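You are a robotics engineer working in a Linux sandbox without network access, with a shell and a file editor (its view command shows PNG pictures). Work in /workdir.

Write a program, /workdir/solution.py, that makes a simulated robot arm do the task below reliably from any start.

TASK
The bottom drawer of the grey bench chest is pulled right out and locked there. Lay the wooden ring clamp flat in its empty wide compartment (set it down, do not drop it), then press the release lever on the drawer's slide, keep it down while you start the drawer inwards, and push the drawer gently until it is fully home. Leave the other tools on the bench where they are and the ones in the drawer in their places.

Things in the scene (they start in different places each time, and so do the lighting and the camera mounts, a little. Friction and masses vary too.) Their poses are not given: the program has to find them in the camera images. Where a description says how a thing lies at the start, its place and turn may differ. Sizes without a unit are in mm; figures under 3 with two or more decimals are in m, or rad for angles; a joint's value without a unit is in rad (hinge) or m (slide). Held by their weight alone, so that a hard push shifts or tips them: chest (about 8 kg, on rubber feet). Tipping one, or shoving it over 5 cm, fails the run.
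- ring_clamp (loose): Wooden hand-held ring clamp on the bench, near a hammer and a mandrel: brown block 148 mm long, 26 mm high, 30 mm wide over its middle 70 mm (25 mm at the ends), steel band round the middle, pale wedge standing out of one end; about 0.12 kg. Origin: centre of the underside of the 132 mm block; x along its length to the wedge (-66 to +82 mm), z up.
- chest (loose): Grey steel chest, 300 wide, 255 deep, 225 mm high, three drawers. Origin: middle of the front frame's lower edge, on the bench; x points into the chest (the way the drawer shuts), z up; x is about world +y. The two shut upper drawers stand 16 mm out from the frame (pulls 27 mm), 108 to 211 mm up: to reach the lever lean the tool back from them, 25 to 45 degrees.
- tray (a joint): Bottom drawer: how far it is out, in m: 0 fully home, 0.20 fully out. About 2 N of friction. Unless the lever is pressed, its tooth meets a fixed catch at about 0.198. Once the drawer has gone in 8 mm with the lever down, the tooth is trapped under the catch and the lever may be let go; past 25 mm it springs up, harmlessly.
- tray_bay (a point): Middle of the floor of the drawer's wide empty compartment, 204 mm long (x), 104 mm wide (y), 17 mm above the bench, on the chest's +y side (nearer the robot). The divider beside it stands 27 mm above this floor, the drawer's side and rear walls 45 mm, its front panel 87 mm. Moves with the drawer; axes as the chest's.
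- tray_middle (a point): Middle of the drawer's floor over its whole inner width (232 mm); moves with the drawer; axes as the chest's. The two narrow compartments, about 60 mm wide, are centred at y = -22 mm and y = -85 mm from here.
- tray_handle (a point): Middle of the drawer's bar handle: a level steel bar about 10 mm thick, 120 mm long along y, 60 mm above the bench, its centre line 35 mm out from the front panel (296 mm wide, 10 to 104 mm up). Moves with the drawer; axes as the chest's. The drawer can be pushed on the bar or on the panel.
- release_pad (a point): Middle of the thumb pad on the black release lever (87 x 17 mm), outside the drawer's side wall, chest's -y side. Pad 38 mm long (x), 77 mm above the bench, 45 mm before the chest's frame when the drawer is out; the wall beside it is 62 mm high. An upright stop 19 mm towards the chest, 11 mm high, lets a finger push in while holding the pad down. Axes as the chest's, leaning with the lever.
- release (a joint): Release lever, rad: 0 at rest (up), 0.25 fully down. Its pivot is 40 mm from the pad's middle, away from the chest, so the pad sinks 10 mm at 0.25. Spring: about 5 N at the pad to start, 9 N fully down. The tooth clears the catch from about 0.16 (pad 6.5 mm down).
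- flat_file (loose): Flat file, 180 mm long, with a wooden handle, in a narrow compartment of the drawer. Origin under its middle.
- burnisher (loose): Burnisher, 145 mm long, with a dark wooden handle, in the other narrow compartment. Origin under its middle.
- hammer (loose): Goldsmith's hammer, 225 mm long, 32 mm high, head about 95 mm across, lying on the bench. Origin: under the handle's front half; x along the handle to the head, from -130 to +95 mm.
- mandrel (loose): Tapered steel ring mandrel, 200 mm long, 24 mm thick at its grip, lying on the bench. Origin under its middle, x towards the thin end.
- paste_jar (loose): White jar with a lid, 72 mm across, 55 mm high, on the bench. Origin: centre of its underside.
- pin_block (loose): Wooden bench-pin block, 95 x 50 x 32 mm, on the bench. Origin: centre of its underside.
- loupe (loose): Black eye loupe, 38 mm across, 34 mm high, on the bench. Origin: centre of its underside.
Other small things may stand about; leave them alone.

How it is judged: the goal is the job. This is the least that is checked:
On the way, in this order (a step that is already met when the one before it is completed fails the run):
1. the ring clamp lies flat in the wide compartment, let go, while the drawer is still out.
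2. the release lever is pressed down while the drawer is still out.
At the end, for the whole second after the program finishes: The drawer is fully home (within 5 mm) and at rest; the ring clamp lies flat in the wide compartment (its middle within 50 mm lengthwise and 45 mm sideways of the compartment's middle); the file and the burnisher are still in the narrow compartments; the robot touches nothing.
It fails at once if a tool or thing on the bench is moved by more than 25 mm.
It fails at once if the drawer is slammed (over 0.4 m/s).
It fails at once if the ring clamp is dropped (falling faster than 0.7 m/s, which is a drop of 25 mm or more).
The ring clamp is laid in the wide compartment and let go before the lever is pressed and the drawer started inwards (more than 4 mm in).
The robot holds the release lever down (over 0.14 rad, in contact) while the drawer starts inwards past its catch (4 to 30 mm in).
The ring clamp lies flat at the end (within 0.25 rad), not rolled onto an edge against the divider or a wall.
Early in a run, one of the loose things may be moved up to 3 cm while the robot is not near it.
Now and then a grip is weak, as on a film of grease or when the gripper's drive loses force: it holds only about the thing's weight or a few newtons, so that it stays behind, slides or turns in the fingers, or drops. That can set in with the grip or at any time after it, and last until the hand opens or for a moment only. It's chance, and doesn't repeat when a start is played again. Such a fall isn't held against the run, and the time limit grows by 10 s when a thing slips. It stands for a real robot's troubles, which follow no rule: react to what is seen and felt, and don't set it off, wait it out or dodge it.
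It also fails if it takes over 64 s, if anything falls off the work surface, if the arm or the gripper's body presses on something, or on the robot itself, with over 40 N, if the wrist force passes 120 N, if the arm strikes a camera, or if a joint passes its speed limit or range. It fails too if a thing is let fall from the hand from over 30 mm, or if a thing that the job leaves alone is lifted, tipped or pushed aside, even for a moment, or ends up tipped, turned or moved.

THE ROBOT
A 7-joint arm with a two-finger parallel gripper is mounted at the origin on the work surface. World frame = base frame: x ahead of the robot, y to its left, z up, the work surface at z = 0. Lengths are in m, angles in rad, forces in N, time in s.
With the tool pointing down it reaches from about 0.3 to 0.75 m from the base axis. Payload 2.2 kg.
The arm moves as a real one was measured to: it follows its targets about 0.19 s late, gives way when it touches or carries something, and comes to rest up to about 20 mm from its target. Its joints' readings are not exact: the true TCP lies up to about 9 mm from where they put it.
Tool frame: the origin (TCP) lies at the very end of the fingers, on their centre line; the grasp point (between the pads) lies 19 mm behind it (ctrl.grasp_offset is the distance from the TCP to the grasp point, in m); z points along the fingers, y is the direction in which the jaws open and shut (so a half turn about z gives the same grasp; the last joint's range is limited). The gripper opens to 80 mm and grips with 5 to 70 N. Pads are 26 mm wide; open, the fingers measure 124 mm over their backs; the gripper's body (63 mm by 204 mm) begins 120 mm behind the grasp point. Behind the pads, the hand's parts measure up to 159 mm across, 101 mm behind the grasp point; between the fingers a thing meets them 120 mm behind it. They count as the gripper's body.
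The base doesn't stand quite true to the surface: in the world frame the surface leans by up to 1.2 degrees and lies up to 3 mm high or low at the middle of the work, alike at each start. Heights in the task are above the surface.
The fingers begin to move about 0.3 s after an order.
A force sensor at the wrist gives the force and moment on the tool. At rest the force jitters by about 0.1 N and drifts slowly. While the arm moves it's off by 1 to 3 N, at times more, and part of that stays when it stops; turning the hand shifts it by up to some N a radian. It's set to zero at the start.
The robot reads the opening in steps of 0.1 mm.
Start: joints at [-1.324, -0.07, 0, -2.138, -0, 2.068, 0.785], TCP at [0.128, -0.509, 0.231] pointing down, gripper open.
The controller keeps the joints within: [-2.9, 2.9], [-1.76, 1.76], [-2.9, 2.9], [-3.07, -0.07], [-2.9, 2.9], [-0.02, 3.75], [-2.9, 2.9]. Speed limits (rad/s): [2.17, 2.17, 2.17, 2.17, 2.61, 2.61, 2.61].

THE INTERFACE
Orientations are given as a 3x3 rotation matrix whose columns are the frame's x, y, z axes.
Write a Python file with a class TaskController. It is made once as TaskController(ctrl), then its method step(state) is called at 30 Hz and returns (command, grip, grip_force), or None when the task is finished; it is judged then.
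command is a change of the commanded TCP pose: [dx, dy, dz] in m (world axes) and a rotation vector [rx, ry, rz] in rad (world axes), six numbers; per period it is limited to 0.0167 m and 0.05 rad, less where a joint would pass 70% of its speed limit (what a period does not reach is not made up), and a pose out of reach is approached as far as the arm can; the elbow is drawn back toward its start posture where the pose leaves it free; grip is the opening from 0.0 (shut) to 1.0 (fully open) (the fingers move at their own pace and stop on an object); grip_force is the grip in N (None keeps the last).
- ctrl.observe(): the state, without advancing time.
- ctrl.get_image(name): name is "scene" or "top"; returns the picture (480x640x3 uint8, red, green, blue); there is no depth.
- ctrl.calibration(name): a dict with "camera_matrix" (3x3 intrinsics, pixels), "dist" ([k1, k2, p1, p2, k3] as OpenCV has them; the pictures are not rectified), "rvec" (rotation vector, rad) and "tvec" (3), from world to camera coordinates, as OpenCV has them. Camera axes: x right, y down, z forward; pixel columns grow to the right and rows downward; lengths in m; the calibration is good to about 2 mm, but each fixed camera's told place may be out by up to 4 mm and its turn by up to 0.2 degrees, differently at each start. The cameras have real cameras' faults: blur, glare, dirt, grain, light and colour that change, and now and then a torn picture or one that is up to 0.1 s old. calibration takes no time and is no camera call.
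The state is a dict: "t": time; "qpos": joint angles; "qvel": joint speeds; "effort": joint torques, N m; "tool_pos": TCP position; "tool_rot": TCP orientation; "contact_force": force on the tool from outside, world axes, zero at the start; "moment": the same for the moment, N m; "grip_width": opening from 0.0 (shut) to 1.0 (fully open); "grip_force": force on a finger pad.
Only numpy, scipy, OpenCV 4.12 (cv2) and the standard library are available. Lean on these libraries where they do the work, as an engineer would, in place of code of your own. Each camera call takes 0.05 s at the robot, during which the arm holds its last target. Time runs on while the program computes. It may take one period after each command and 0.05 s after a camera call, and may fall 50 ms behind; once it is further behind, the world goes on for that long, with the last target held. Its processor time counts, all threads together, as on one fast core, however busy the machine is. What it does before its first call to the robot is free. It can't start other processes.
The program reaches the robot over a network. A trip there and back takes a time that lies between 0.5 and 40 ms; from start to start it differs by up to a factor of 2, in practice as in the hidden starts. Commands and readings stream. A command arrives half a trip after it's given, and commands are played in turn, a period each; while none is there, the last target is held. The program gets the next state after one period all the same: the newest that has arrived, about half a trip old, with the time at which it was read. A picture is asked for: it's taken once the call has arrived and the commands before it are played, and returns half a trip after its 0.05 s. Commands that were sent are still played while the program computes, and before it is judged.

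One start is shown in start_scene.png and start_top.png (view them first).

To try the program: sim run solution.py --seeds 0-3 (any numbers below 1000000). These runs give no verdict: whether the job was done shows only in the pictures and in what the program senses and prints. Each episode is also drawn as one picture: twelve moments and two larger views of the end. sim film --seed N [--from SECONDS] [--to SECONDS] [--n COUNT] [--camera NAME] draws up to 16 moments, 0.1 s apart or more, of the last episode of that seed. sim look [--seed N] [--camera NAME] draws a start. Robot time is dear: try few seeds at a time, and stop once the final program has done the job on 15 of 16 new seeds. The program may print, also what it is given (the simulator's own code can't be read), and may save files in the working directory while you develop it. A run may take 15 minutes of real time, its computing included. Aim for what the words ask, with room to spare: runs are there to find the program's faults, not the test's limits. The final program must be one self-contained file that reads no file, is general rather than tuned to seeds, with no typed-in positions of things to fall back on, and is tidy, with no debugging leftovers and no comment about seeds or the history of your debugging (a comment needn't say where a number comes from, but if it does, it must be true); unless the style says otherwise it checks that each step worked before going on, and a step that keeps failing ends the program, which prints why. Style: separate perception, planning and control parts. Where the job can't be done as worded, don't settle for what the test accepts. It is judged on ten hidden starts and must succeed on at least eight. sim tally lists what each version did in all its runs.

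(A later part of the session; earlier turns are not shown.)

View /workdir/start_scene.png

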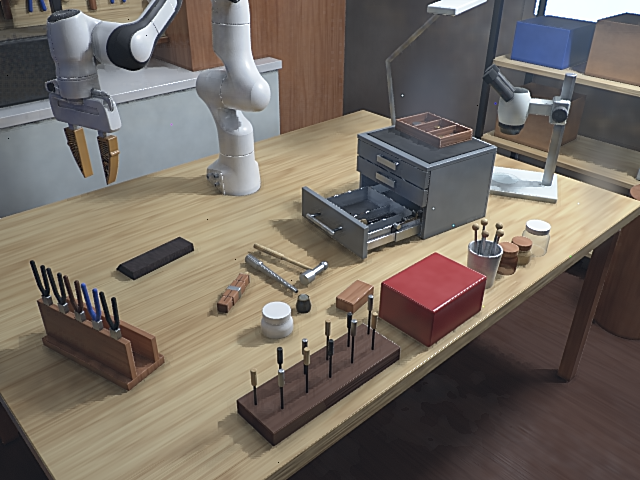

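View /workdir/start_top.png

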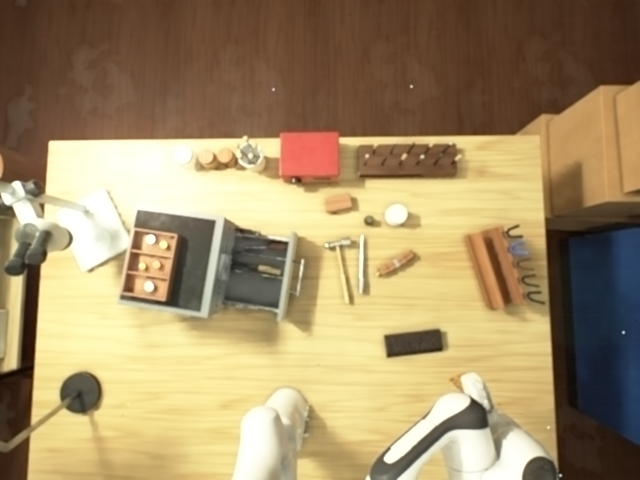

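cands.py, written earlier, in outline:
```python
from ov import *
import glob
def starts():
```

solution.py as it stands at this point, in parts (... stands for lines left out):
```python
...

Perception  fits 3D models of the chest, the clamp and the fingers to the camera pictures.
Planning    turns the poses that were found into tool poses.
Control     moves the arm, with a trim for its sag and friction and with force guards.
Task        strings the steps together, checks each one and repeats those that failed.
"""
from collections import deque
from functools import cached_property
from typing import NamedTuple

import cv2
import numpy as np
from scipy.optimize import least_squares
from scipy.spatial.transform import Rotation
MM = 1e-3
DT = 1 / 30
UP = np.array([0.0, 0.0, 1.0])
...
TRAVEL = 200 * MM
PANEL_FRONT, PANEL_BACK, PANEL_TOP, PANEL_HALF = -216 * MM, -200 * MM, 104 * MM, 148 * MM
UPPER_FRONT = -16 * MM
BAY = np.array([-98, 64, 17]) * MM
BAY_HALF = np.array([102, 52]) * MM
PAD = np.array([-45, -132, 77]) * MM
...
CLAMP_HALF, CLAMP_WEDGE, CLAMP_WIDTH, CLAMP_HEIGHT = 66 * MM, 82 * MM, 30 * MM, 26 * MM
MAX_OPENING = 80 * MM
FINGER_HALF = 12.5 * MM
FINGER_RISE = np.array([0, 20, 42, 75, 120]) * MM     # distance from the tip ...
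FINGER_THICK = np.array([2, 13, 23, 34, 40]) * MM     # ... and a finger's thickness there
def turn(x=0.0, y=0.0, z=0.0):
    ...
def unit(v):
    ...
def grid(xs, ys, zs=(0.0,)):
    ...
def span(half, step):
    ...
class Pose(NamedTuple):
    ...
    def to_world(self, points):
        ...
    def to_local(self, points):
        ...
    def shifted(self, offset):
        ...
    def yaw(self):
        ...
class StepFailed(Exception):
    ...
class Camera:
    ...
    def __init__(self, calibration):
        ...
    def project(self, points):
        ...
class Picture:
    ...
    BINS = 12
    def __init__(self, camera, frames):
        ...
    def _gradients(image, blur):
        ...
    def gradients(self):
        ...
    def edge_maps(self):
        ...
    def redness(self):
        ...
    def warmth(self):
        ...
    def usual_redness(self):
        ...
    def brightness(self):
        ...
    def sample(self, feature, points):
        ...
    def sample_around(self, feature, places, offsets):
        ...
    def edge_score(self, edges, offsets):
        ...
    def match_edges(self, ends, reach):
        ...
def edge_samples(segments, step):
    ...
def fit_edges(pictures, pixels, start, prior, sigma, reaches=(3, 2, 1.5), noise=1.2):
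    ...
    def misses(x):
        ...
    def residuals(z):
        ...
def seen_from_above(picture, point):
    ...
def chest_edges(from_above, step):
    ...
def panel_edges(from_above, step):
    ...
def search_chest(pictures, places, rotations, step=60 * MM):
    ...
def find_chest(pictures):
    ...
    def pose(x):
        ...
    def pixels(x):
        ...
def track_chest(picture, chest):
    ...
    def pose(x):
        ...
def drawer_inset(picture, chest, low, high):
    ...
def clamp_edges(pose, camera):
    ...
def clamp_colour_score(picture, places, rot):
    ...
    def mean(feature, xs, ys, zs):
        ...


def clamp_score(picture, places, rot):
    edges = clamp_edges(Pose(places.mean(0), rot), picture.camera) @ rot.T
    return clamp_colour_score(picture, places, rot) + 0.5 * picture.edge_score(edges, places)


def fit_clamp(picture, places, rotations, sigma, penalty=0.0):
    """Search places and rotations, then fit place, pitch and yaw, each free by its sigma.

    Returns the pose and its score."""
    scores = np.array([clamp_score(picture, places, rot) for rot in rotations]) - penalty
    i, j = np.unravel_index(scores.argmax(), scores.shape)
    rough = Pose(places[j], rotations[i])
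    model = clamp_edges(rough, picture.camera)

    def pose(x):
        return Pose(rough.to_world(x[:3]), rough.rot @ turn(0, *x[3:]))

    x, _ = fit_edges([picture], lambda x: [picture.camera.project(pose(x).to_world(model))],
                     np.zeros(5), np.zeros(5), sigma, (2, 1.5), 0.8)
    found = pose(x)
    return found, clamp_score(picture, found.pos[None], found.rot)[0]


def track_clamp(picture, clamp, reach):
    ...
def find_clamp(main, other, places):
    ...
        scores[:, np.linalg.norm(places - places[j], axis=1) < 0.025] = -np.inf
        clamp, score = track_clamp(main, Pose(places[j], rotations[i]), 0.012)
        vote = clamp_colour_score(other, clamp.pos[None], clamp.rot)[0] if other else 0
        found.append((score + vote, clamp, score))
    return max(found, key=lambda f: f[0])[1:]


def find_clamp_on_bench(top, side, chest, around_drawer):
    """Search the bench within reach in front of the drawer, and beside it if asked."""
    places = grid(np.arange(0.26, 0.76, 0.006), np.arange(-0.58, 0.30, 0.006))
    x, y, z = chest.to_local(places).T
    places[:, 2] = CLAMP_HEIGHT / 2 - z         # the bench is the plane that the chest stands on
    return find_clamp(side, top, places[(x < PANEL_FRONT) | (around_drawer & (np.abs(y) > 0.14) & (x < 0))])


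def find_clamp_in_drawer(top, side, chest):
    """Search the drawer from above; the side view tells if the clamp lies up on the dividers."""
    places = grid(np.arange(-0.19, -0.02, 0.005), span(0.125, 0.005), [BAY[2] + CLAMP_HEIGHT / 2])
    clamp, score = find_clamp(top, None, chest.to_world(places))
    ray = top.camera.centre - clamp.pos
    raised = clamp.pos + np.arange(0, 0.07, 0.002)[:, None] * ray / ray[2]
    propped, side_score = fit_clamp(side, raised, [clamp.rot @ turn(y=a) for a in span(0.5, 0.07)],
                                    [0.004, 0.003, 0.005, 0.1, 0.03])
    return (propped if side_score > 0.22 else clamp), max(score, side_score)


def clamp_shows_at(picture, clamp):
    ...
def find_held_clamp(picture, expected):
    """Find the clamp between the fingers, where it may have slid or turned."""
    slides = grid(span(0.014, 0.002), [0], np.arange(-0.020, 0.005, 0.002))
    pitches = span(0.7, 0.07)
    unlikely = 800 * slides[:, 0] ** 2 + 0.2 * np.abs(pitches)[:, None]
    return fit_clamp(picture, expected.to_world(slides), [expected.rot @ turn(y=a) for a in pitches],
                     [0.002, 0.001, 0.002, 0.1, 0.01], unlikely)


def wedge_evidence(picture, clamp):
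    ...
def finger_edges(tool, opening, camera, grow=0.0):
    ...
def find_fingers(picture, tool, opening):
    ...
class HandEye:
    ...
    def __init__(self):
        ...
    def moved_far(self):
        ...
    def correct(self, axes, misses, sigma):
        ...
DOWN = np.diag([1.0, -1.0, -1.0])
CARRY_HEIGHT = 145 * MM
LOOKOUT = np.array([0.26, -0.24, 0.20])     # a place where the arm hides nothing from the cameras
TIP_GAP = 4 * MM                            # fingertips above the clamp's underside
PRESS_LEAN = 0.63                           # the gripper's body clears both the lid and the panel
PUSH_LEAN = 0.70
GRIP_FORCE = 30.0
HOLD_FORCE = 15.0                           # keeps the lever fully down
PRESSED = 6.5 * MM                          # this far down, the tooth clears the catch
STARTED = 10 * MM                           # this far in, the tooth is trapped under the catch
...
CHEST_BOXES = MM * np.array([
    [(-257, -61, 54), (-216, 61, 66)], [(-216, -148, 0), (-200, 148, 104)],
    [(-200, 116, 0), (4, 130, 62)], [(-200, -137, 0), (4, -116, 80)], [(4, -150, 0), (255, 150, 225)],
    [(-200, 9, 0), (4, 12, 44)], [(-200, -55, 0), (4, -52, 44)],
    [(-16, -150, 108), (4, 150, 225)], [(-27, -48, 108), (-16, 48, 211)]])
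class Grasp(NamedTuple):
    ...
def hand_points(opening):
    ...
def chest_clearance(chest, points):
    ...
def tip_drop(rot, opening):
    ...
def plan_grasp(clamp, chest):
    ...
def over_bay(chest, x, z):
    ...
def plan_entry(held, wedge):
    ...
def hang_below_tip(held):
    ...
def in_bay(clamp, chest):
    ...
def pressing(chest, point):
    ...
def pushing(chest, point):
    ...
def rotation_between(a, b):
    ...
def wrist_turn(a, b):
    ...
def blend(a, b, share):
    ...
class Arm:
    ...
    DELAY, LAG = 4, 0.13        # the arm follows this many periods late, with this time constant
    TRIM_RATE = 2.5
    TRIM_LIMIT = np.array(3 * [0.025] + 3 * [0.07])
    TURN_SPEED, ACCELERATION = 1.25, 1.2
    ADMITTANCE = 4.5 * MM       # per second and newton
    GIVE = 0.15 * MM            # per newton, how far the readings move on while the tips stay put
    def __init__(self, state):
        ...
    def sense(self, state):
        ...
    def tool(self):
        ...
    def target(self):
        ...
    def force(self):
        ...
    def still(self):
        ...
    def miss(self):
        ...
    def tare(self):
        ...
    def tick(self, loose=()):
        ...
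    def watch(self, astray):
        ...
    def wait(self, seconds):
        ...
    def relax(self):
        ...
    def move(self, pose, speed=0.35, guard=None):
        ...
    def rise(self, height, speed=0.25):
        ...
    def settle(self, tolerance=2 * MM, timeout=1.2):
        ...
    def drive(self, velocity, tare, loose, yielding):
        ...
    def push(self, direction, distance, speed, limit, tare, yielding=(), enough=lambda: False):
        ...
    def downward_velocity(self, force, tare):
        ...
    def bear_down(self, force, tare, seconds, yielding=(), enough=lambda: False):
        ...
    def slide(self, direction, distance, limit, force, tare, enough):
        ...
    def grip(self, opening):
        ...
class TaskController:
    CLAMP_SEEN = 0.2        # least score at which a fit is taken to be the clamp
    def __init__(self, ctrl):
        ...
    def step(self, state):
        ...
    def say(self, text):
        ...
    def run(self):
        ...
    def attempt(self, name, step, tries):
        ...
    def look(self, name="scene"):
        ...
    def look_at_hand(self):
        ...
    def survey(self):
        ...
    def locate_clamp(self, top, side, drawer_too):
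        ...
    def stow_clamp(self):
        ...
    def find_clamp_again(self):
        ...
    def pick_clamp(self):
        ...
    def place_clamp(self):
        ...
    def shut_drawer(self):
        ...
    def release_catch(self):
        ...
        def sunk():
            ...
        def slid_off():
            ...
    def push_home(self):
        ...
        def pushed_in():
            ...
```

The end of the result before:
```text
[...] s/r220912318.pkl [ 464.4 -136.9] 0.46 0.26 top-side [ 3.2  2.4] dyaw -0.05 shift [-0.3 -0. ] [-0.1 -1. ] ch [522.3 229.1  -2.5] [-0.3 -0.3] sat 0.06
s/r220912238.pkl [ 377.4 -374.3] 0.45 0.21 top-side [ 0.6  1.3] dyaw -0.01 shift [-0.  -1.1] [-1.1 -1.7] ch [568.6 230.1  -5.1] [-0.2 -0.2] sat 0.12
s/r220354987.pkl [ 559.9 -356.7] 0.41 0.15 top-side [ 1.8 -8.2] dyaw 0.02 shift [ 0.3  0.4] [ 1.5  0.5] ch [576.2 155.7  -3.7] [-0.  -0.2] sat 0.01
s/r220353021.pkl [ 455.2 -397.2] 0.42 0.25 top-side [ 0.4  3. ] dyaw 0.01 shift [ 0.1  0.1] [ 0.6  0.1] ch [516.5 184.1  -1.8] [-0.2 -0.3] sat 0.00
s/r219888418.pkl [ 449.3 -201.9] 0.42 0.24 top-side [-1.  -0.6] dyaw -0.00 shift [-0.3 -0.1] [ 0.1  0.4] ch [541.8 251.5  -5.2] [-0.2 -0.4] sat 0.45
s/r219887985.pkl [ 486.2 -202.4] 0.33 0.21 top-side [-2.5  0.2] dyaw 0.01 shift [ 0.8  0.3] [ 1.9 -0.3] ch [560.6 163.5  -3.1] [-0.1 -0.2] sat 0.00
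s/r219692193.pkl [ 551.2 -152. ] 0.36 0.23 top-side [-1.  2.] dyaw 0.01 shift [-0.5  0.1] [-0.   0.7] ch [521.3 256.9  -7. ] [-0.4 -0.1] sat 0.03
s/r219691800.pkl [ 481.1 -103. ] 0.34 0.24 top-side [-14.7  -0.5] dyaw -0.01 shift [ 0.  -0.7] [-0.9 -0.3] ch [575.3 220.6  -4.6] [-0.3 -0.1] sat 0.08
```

```bash
cd /workdir && cat > cache.py <<'E'
from cands import *
seen=set();D=[]
for f,(top,side) in starts():
    key=tuple(np.round(side.camera.centre,5))
    if key in seen: continue
    seen.add(key);ch=find_chest([top,side]);c,s=find_clamp_on_bench(top,side,ch,False)
    D.append((f[-16:-4],top.camera,top.image.astype(np.uint8),side.camera,side.image.astype(np.uint8),ch,c,s))
pickle.dump(D,open('/tmp/D.pkl','wb'))
out=[]
for f,tc,ti,sc,si,ch,c,s in sorted(D,key=lambda d:d[-1])[:7]+[d for d in D if '20117' in d[0]]:
    for cam,im in((sc,si),(tc,ti)):
        p=Picture(cam,[im]*3);z=draw(p,[c.to_world(clamp_edges(c,cam)[:,0])],c.pos,half=40,k=6);cv2.putText(z,'%s %.2f'%(f,s),(5,15),0,.5,(255,0,0));out.append(z)
sheet(out,4)
E
python3 cache.py
```

View /tmp/a.png

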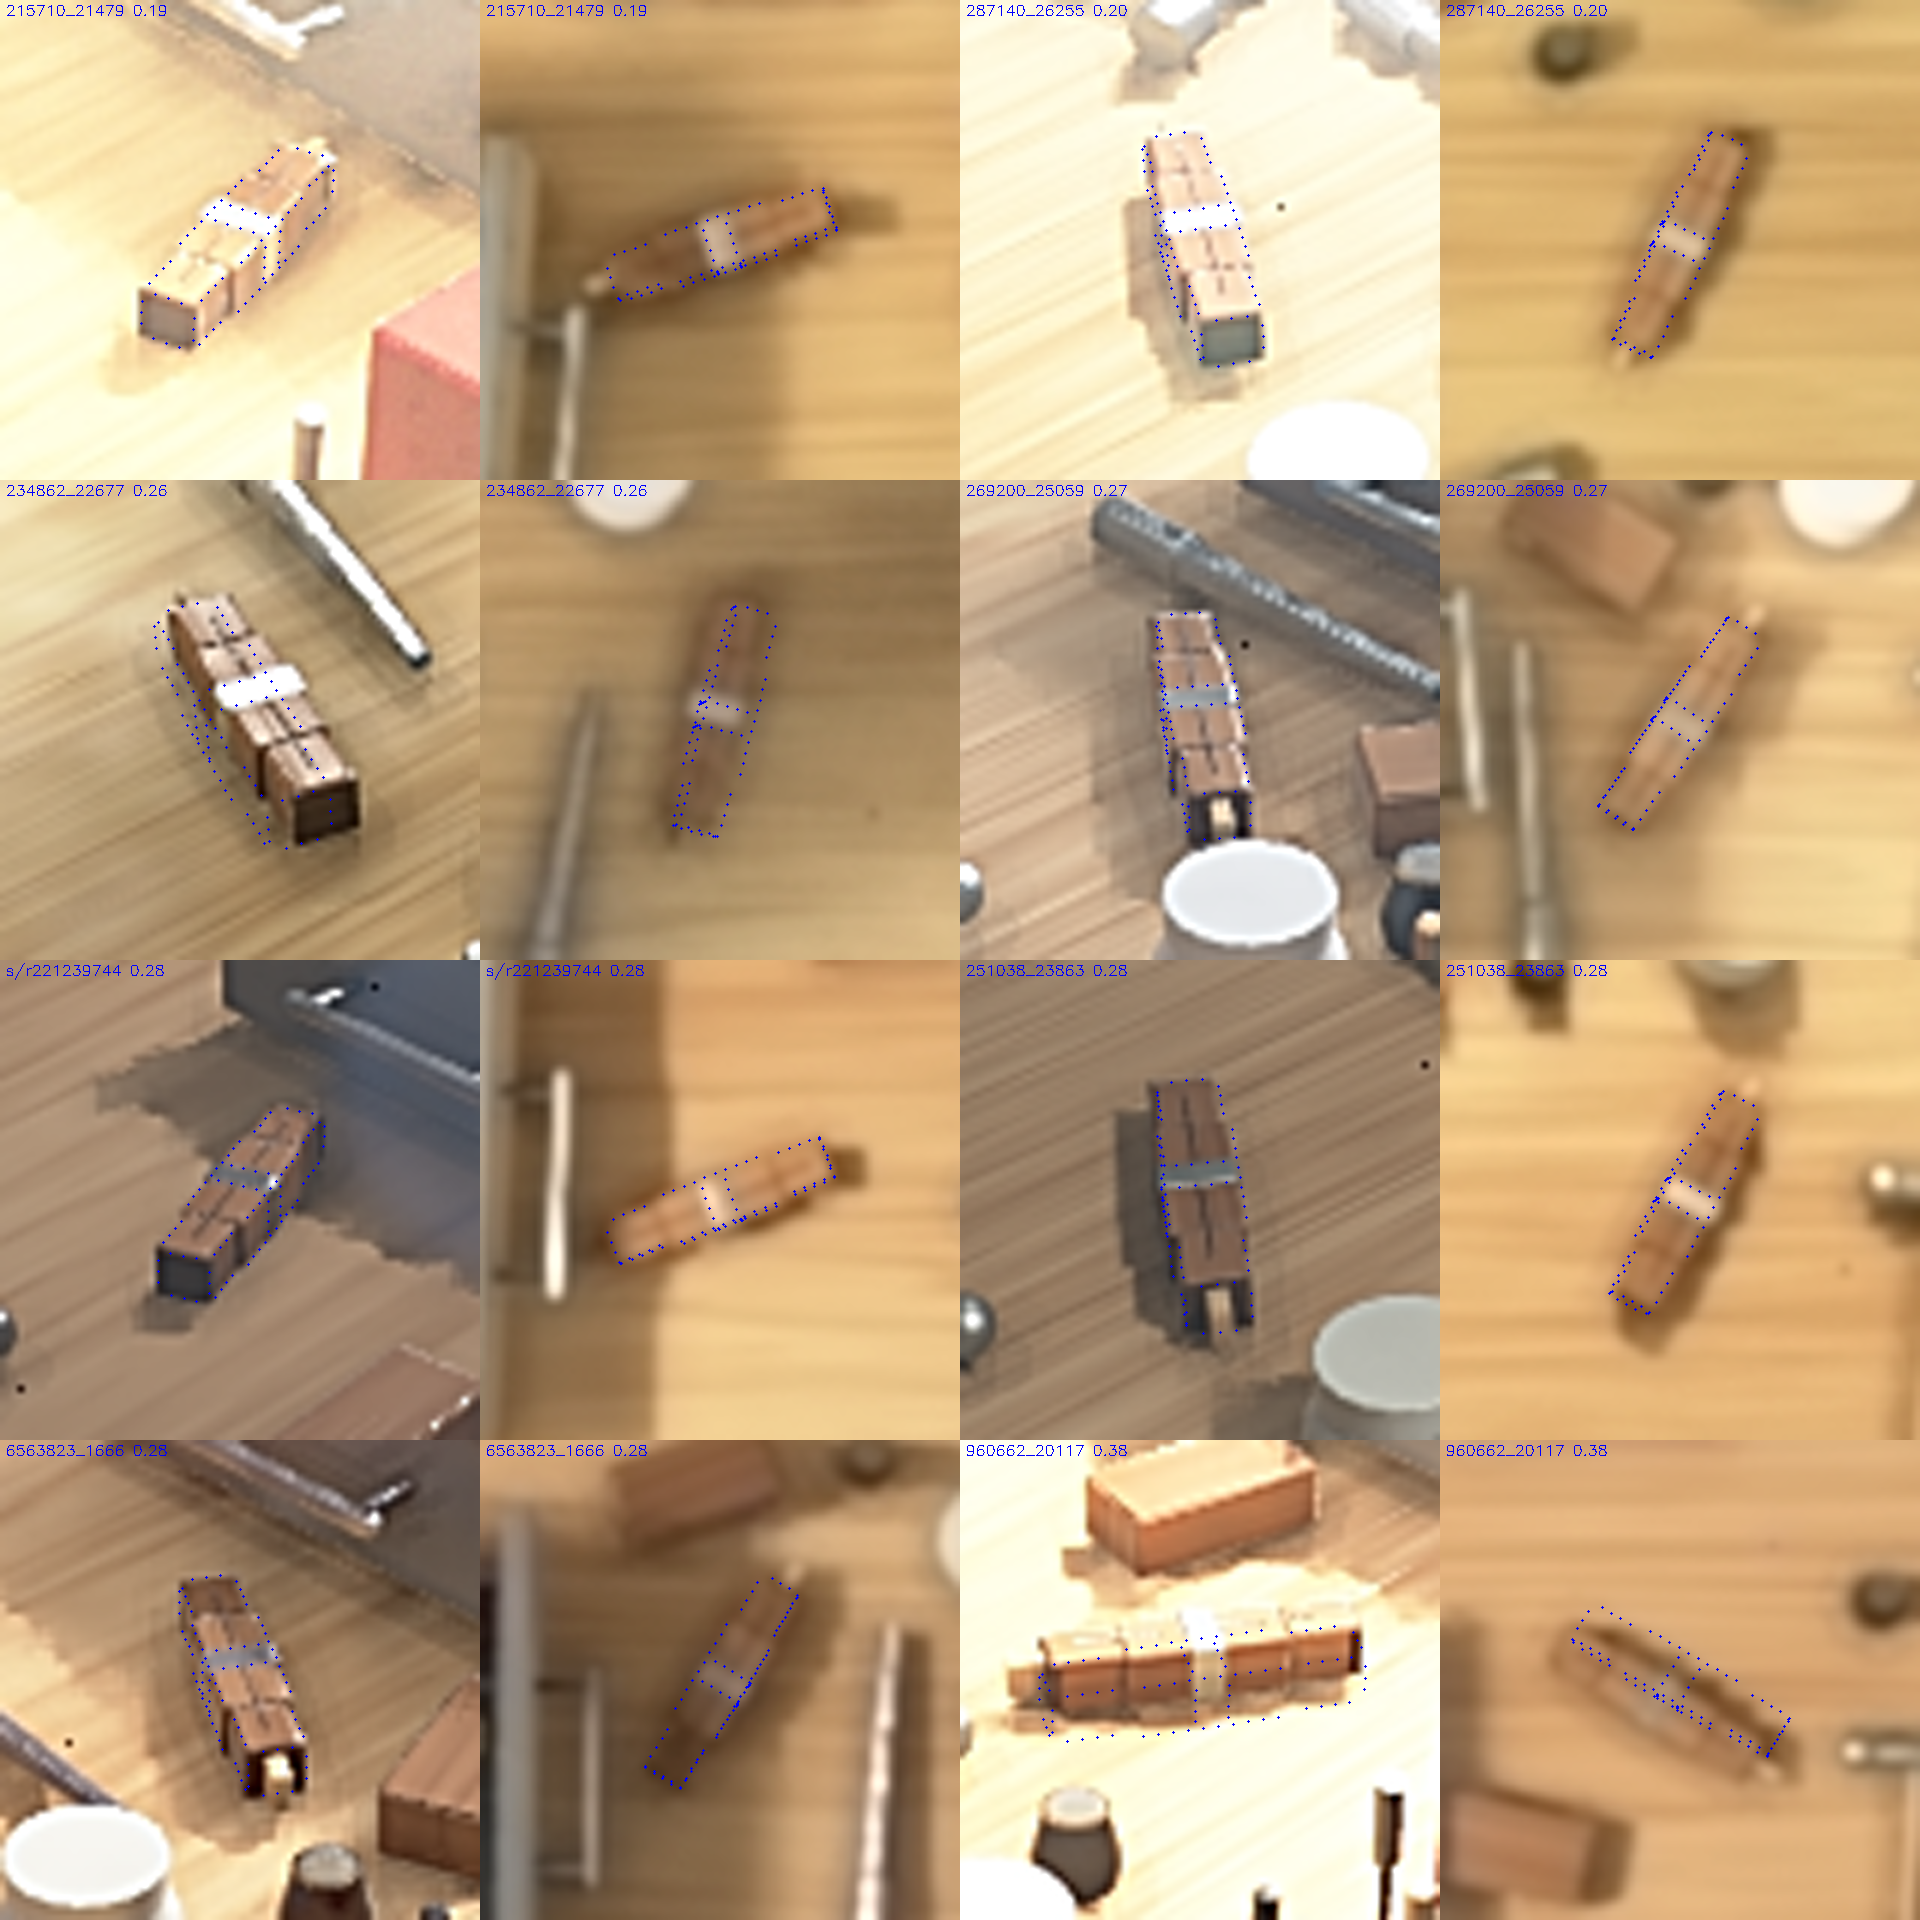

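```bash
cd /workdir && python3 - <<'E'
s=open('solution.py').read()
def rep(a,b):
    global s
    assert s.count(a)==1,(s.count(a),a); s=s.replace(a,b)
a=s.index("def fit_clamp(");b=s.index("def find_clamp_on_bench")
s=s[:a]+'''def clamp_texture(picture, places, rot, near):
    """Normalised brightness and warmth over the clamp's top and its `near` flank, for each place."""
    along = span(75, 5)
    spots = np.vstack([grid(along, span(18, 9), [13]), grid(along, [15 * near], [-7, 3])]) * MM @ rot.T
    values = np.array([picture.sample_around(f, places, spots) for f in (picture.brightness, picture.warmth)])
    values -= values.mean(1, keepdims=True)
    return values / (values.std(1, keepdims=True) + 0.01)


def fit_clamp(picture, places, rotations, sigma, extra):
    """Search places and rotations, then fit place, pitch and yaw, each free by its sigma.

    `extra(places, rot)` adds other evidence to the picture's. Returns the pose and its score."""
    def score(places, rot):
        return clamp_score(picture, places, rot) + extra(places, rot)

    scores = np.array([score(places, rot) for rot in rotations])
    i, j = np.unravel_index(scores.argmax(), scores.shape)
    rough = Pose(places[j], rotations[i])
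    model = clamp_edges(rough, picture.camera)

    def pose(x):
        return Pose(rough.to_world(x[:3]), rough.rot @ turn(0, *x[3:]))

    x, _ = fit_edges([picture], lambda x: [picture.camera.project(pose(x).to_world(model))],
                     np.zeros(5), np.zeros(5), sigma, (2, 1.5), 0.8)
    found = pose(x)
    return found, score(found.pos[None], found.rot)[0]


def no_extra(places, rot):
    return 0.0


def fit_lying_clamp(picture, clamp, reach, extra):
    nearby = clamp.pos + grid(span(reach, 0.003), span(reach, 0.003))
    return fit_clamp(picture, nearby, [turn(z=a) @ clamp.rot for a in span(0.2 + 3 * reach, 0.05)],
                     [0.01, 0.01, 0.0001, 0.002, 0.1], extra)


def track_clamp(earlier, clamp, picture, reach):
    """Find the clamp within reach of its pose in an earlier picture, also by how it looked then."""
    near = np.sign(clamp.to_local(picture.camera.centre)[1])
    before = clamp_texture(earlier, clamp.pos[None], clamp.rot, near)
    return fit_lying_clamp(picture, clamp, reach,
                           lambda places, rot: 0.4 * (before * clamp_texture(picture, places, rot, near)).mean((0, 1)))


def find_clamp(main, other, places):
    """Search places for the clamp lying at any turn, in one picture or two. Returns pose and score."""
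    rotations = [turn(z=a) for a in np.arange(16) * np.pi / 16]
    scores = np.array([sum(clamp_colour_score(p, places, rot) for p in (main, other) if p)
                       for rot in rotations])
    found = []
    for _ in range(5):
        i, j = np.unravel_index(scores.argmax(), scores.shape)
        scores[:, np.linalg.norm(places - places[j], axis=1) < 0.025] = -np.inf
        found.append(fit_lying_clamp(main, Pose(places[j], rotations[i]), 0.012,
                                     partial(clamp_score, other) if other else no_extra))
    return max(found, key=lambda f: f[1])


'''+s[b:]
rep("import cached_property","import cached_property, partial")
rep("[0.004, 0.003, 0.005, 0.1, 0.03])","[0.004, 0.003, 0.005, 0.1, 0.03], no_extra)")
rep('''    slides = grid(span(0.014, 0.002), [0], np.arange(-0.020, 0.005, 0.002))
    pitches = span(0.7, 0.07)
    unlikely = 800 * slides[:, 0] ** 2 + 0.2 * np.abs(pitches)[:, None]
    return fit_clamp(picture, expected.to_world(slides), [expected.rot @ turn(y=a) for a in pitches],
                     [0.002, 0.001, 0.002, 0.1, 0.01], unlikely)
''','''    def likely(places, rot):
        return -800 * expected.to_local(places)[:, 0] ** 2 - 0.2 * abs(rot[:, 0] @ expected.rot[:, 2])

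    slides = grid(span(0.014, 0.002), [0], np.arange(-0.020, 0.005, 0.002))
    clamp, _ = fit_clamp(picture, expected.to_world(slides), [expected.rot @ turn(y=a) for a in span(0.7, 0.07)],
                         [0.002, 0.001, 0.002, 0.1, 0.01], likely)
    return clamp, clamp_score(picture, clamp.pos[None], clamp.rot)[0]
''')
open('solution.py','w').write(s)
E
cat > ev.py <<'E'
from cands import *
import solution as S, time
D=pickle.load(open('/tmp/D.pkl','rb'));out=[];R=[]
for f,tc,ti,sc,si,ch,c0,s0 in D:
    top,side=Picture(tc,[ti]*3),Picture(sc,[si]*3);L=[]
    o=S.fit_lying_clamp
    def w(*a): r=o(*a);L.append(r);return r
    S.fit_lying_clamp=w;t=time.process_time();c,s=S.find_clamp_on_bench(top,side,ch,False);t=time.process_time()-t;S.fit_lying_clamp=o
    near=max([x[1] for x in L if 0.006<np.linalg.norm(x[0].pos-c.pos)<0.05]+[0]);far=max([x[1] for x in L if np.linalg.norm(x[0].pos-c.pos)>=0.05]+[0])
    print(f,'%.2f near %.2f far %.2f'%(s,near,far),c.to_local(c0.pos)*1e3,'%.2fs'%t)
    R.append((f,c));z=draw(side,[c.to_world(clamp_edges(c,sc)[:,0])],c.pos,half=32,k=4);cv2.putText(z,'%s %.2f'%(f[-5:],s),(5,15),0,.5,(255,0,0));out.append(z)
sheet(out,8);pickle.dump(R,open('/tmp/R.pkl','wb'))
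E
python3 ev.py
```

View /tmp/a.png

```text
6527147_1044 0.69 near 0.00 far 0.26 [ 0.  0.  0.] 1.37s
6529920_1045 0.52 near 0.00 far 0.18 [ 0.  0.  0.] 1.35s
6561095_1665 0.63 near 0.00 far 0.25 [ 0.  -0.2  0. ] 1.34s
6563823_1666 0.48 near 0.00 far 0.44 [-0.2 -0.4  0. ] 1.41s
6564694_1664 0.58 near 0.00 far 0.27 [ 0.  0.  0.] 1.43s
6564953_1663 0.58 near 0.00 far 0.24 [-0.1  0.1  0. ] 1.54s
6581863_2855 0.61 near 0.00 far 0.29 [ 0.  0.  0.] 1.43s
6585114_2858 0.59 near 0.00 far 0.26 [ 0.  0.  0.] 1.57s
6586123_2861 0.62 near 0.00 far 0.25 [ 0.  0.  0.] 1.57s
6587743_2864 0.51 near 0.28 far 0.21 [-0. -0. -0.] 1.14s
6601396_4013 0.67 near 0.00 far 0.36 [ 0.  0.  0.] 1.12s
6604228_4050 0.70 near 0.45 far 0.25 [ 0.  0.  0.] 1.22s
960662_20117 0.49 near 0.47 far 0.27 [ 0.  0.  0.] 1.16s
102121_21092 0.71 near 0.50 far 0.20 [-0.  -0.5  0. ] 1.25s
215191_21475 0.72 near 0.00 far 0.26 [ 0.  0.  0.] 1.10s
215306_21478 0.73 near 0.00 far 0.19 [ 0.  0.  0.] 1.54s
215710_21479 0.42 near 0.00 far 0.20 [ 0.  0.  0.] 1.45s
216253_21477 0.76 near 0.00 far 0.27 [-0.  0. -0.] 1.19s
234499_22668 0.71 near 0.00 far 0.26 [ 0.  0. -0.] 1.49s
234862_22677 0.42 near 0.00 far 0.25 [ 0.1  8.1 -0. ] 1.48s
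234978_22671 0.53 near 0.00 far 0.39 [-0.8  0.4  0. ] 1.52s
235869_22674 0.75 near 0.00 far 0.23 [-0.2 -0.   0. ] 1.45s
250118_23860 0.56 near 0.00 far 0.28 [-0.2 -0.   0. ] 1.33s
251038_23863 0.56 near 0.00 far 0.27 [ 0.1 -0.6 -0. ] 1.43s
251493_23865 0.66 near 0.00 far 0.25 [ 0.  0.  0.] 1.44s
251654_23870 0.64 near 0.00 far 0.24 [-0. -0. -0.] 1.65s
267459_25053 0.58 near 0.44 far 0.26 [-1.1 -0.  -0. ] 1.40s
268405_25056 0.61 near 0.00 far 0.29 [-0.6 -0.  -0. ] 1.58s
269200_25059 0.44 near 0.00 far 0.19 [ 0.  0.  0.] 1.43s
269650_25062 0.55 near 0.00 far 0.25 [ 0.  0.  0.] 1.49s
285302_26246 0.59 near 0.00 far 0.31 [ 0.  0.  0.] 1.28s
286084_26252 0.56 near 0.00 far 0.24 [-0. -0. -0.] 1.50s
287029_26249 0.57 near 0.00 far 0.44 [-0.4  0.  -0. ] 1.40s
287140_26255 0.41 near 0.00 far 0.25 [-0.3  1.8 -0. ] 1.27s
s/r221239749 0.59 near 0.00 far 0.34 [ 0.  0.  0.] 1.19s
s/r221239744 0.48 near 0.00 far 0.25 [ 0.  0.  0.] 1.15s
s/r220999527 0.58 near 0.00 far 0.26 [ 0.  0.  0.] 1.05s
s/r220999263 0.66 near 0.00 far 0.32 [ 0.1 -0.   0. ] 1.04s
s/r220912318 0.71 near 0.00 far 0.27 [ 0.1  0.2 -0. ] 1.24s
s/r220912238 0.65 near 0.00 far 0.25 [ 0.2 -0.3  0. ] 1.21s
s/r220354987 0.54 near 0.00 far 0.19 [ 0.  0.  0.] 1.10s
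s/r220353021 0.67 near 0.51 far 0.20 [ 0.  0.  0.] 1.04s
s/r219888418 0.65 near 0.52 far 0.36 [ 0.2 -0.1  0. ] 1.03s
s/r219887985 0.55 near 0.00 far 0.27 [ 0.3 -0.6  0. ] 0.98s
s/r219692193 0.59 near 0.00 far 0.32 [ 0.1  0.1  0. ] 1.73s
s/r219691800 0.53 near 0.00 far 0.27 [ 0.  0.  0.] 1.19s
```

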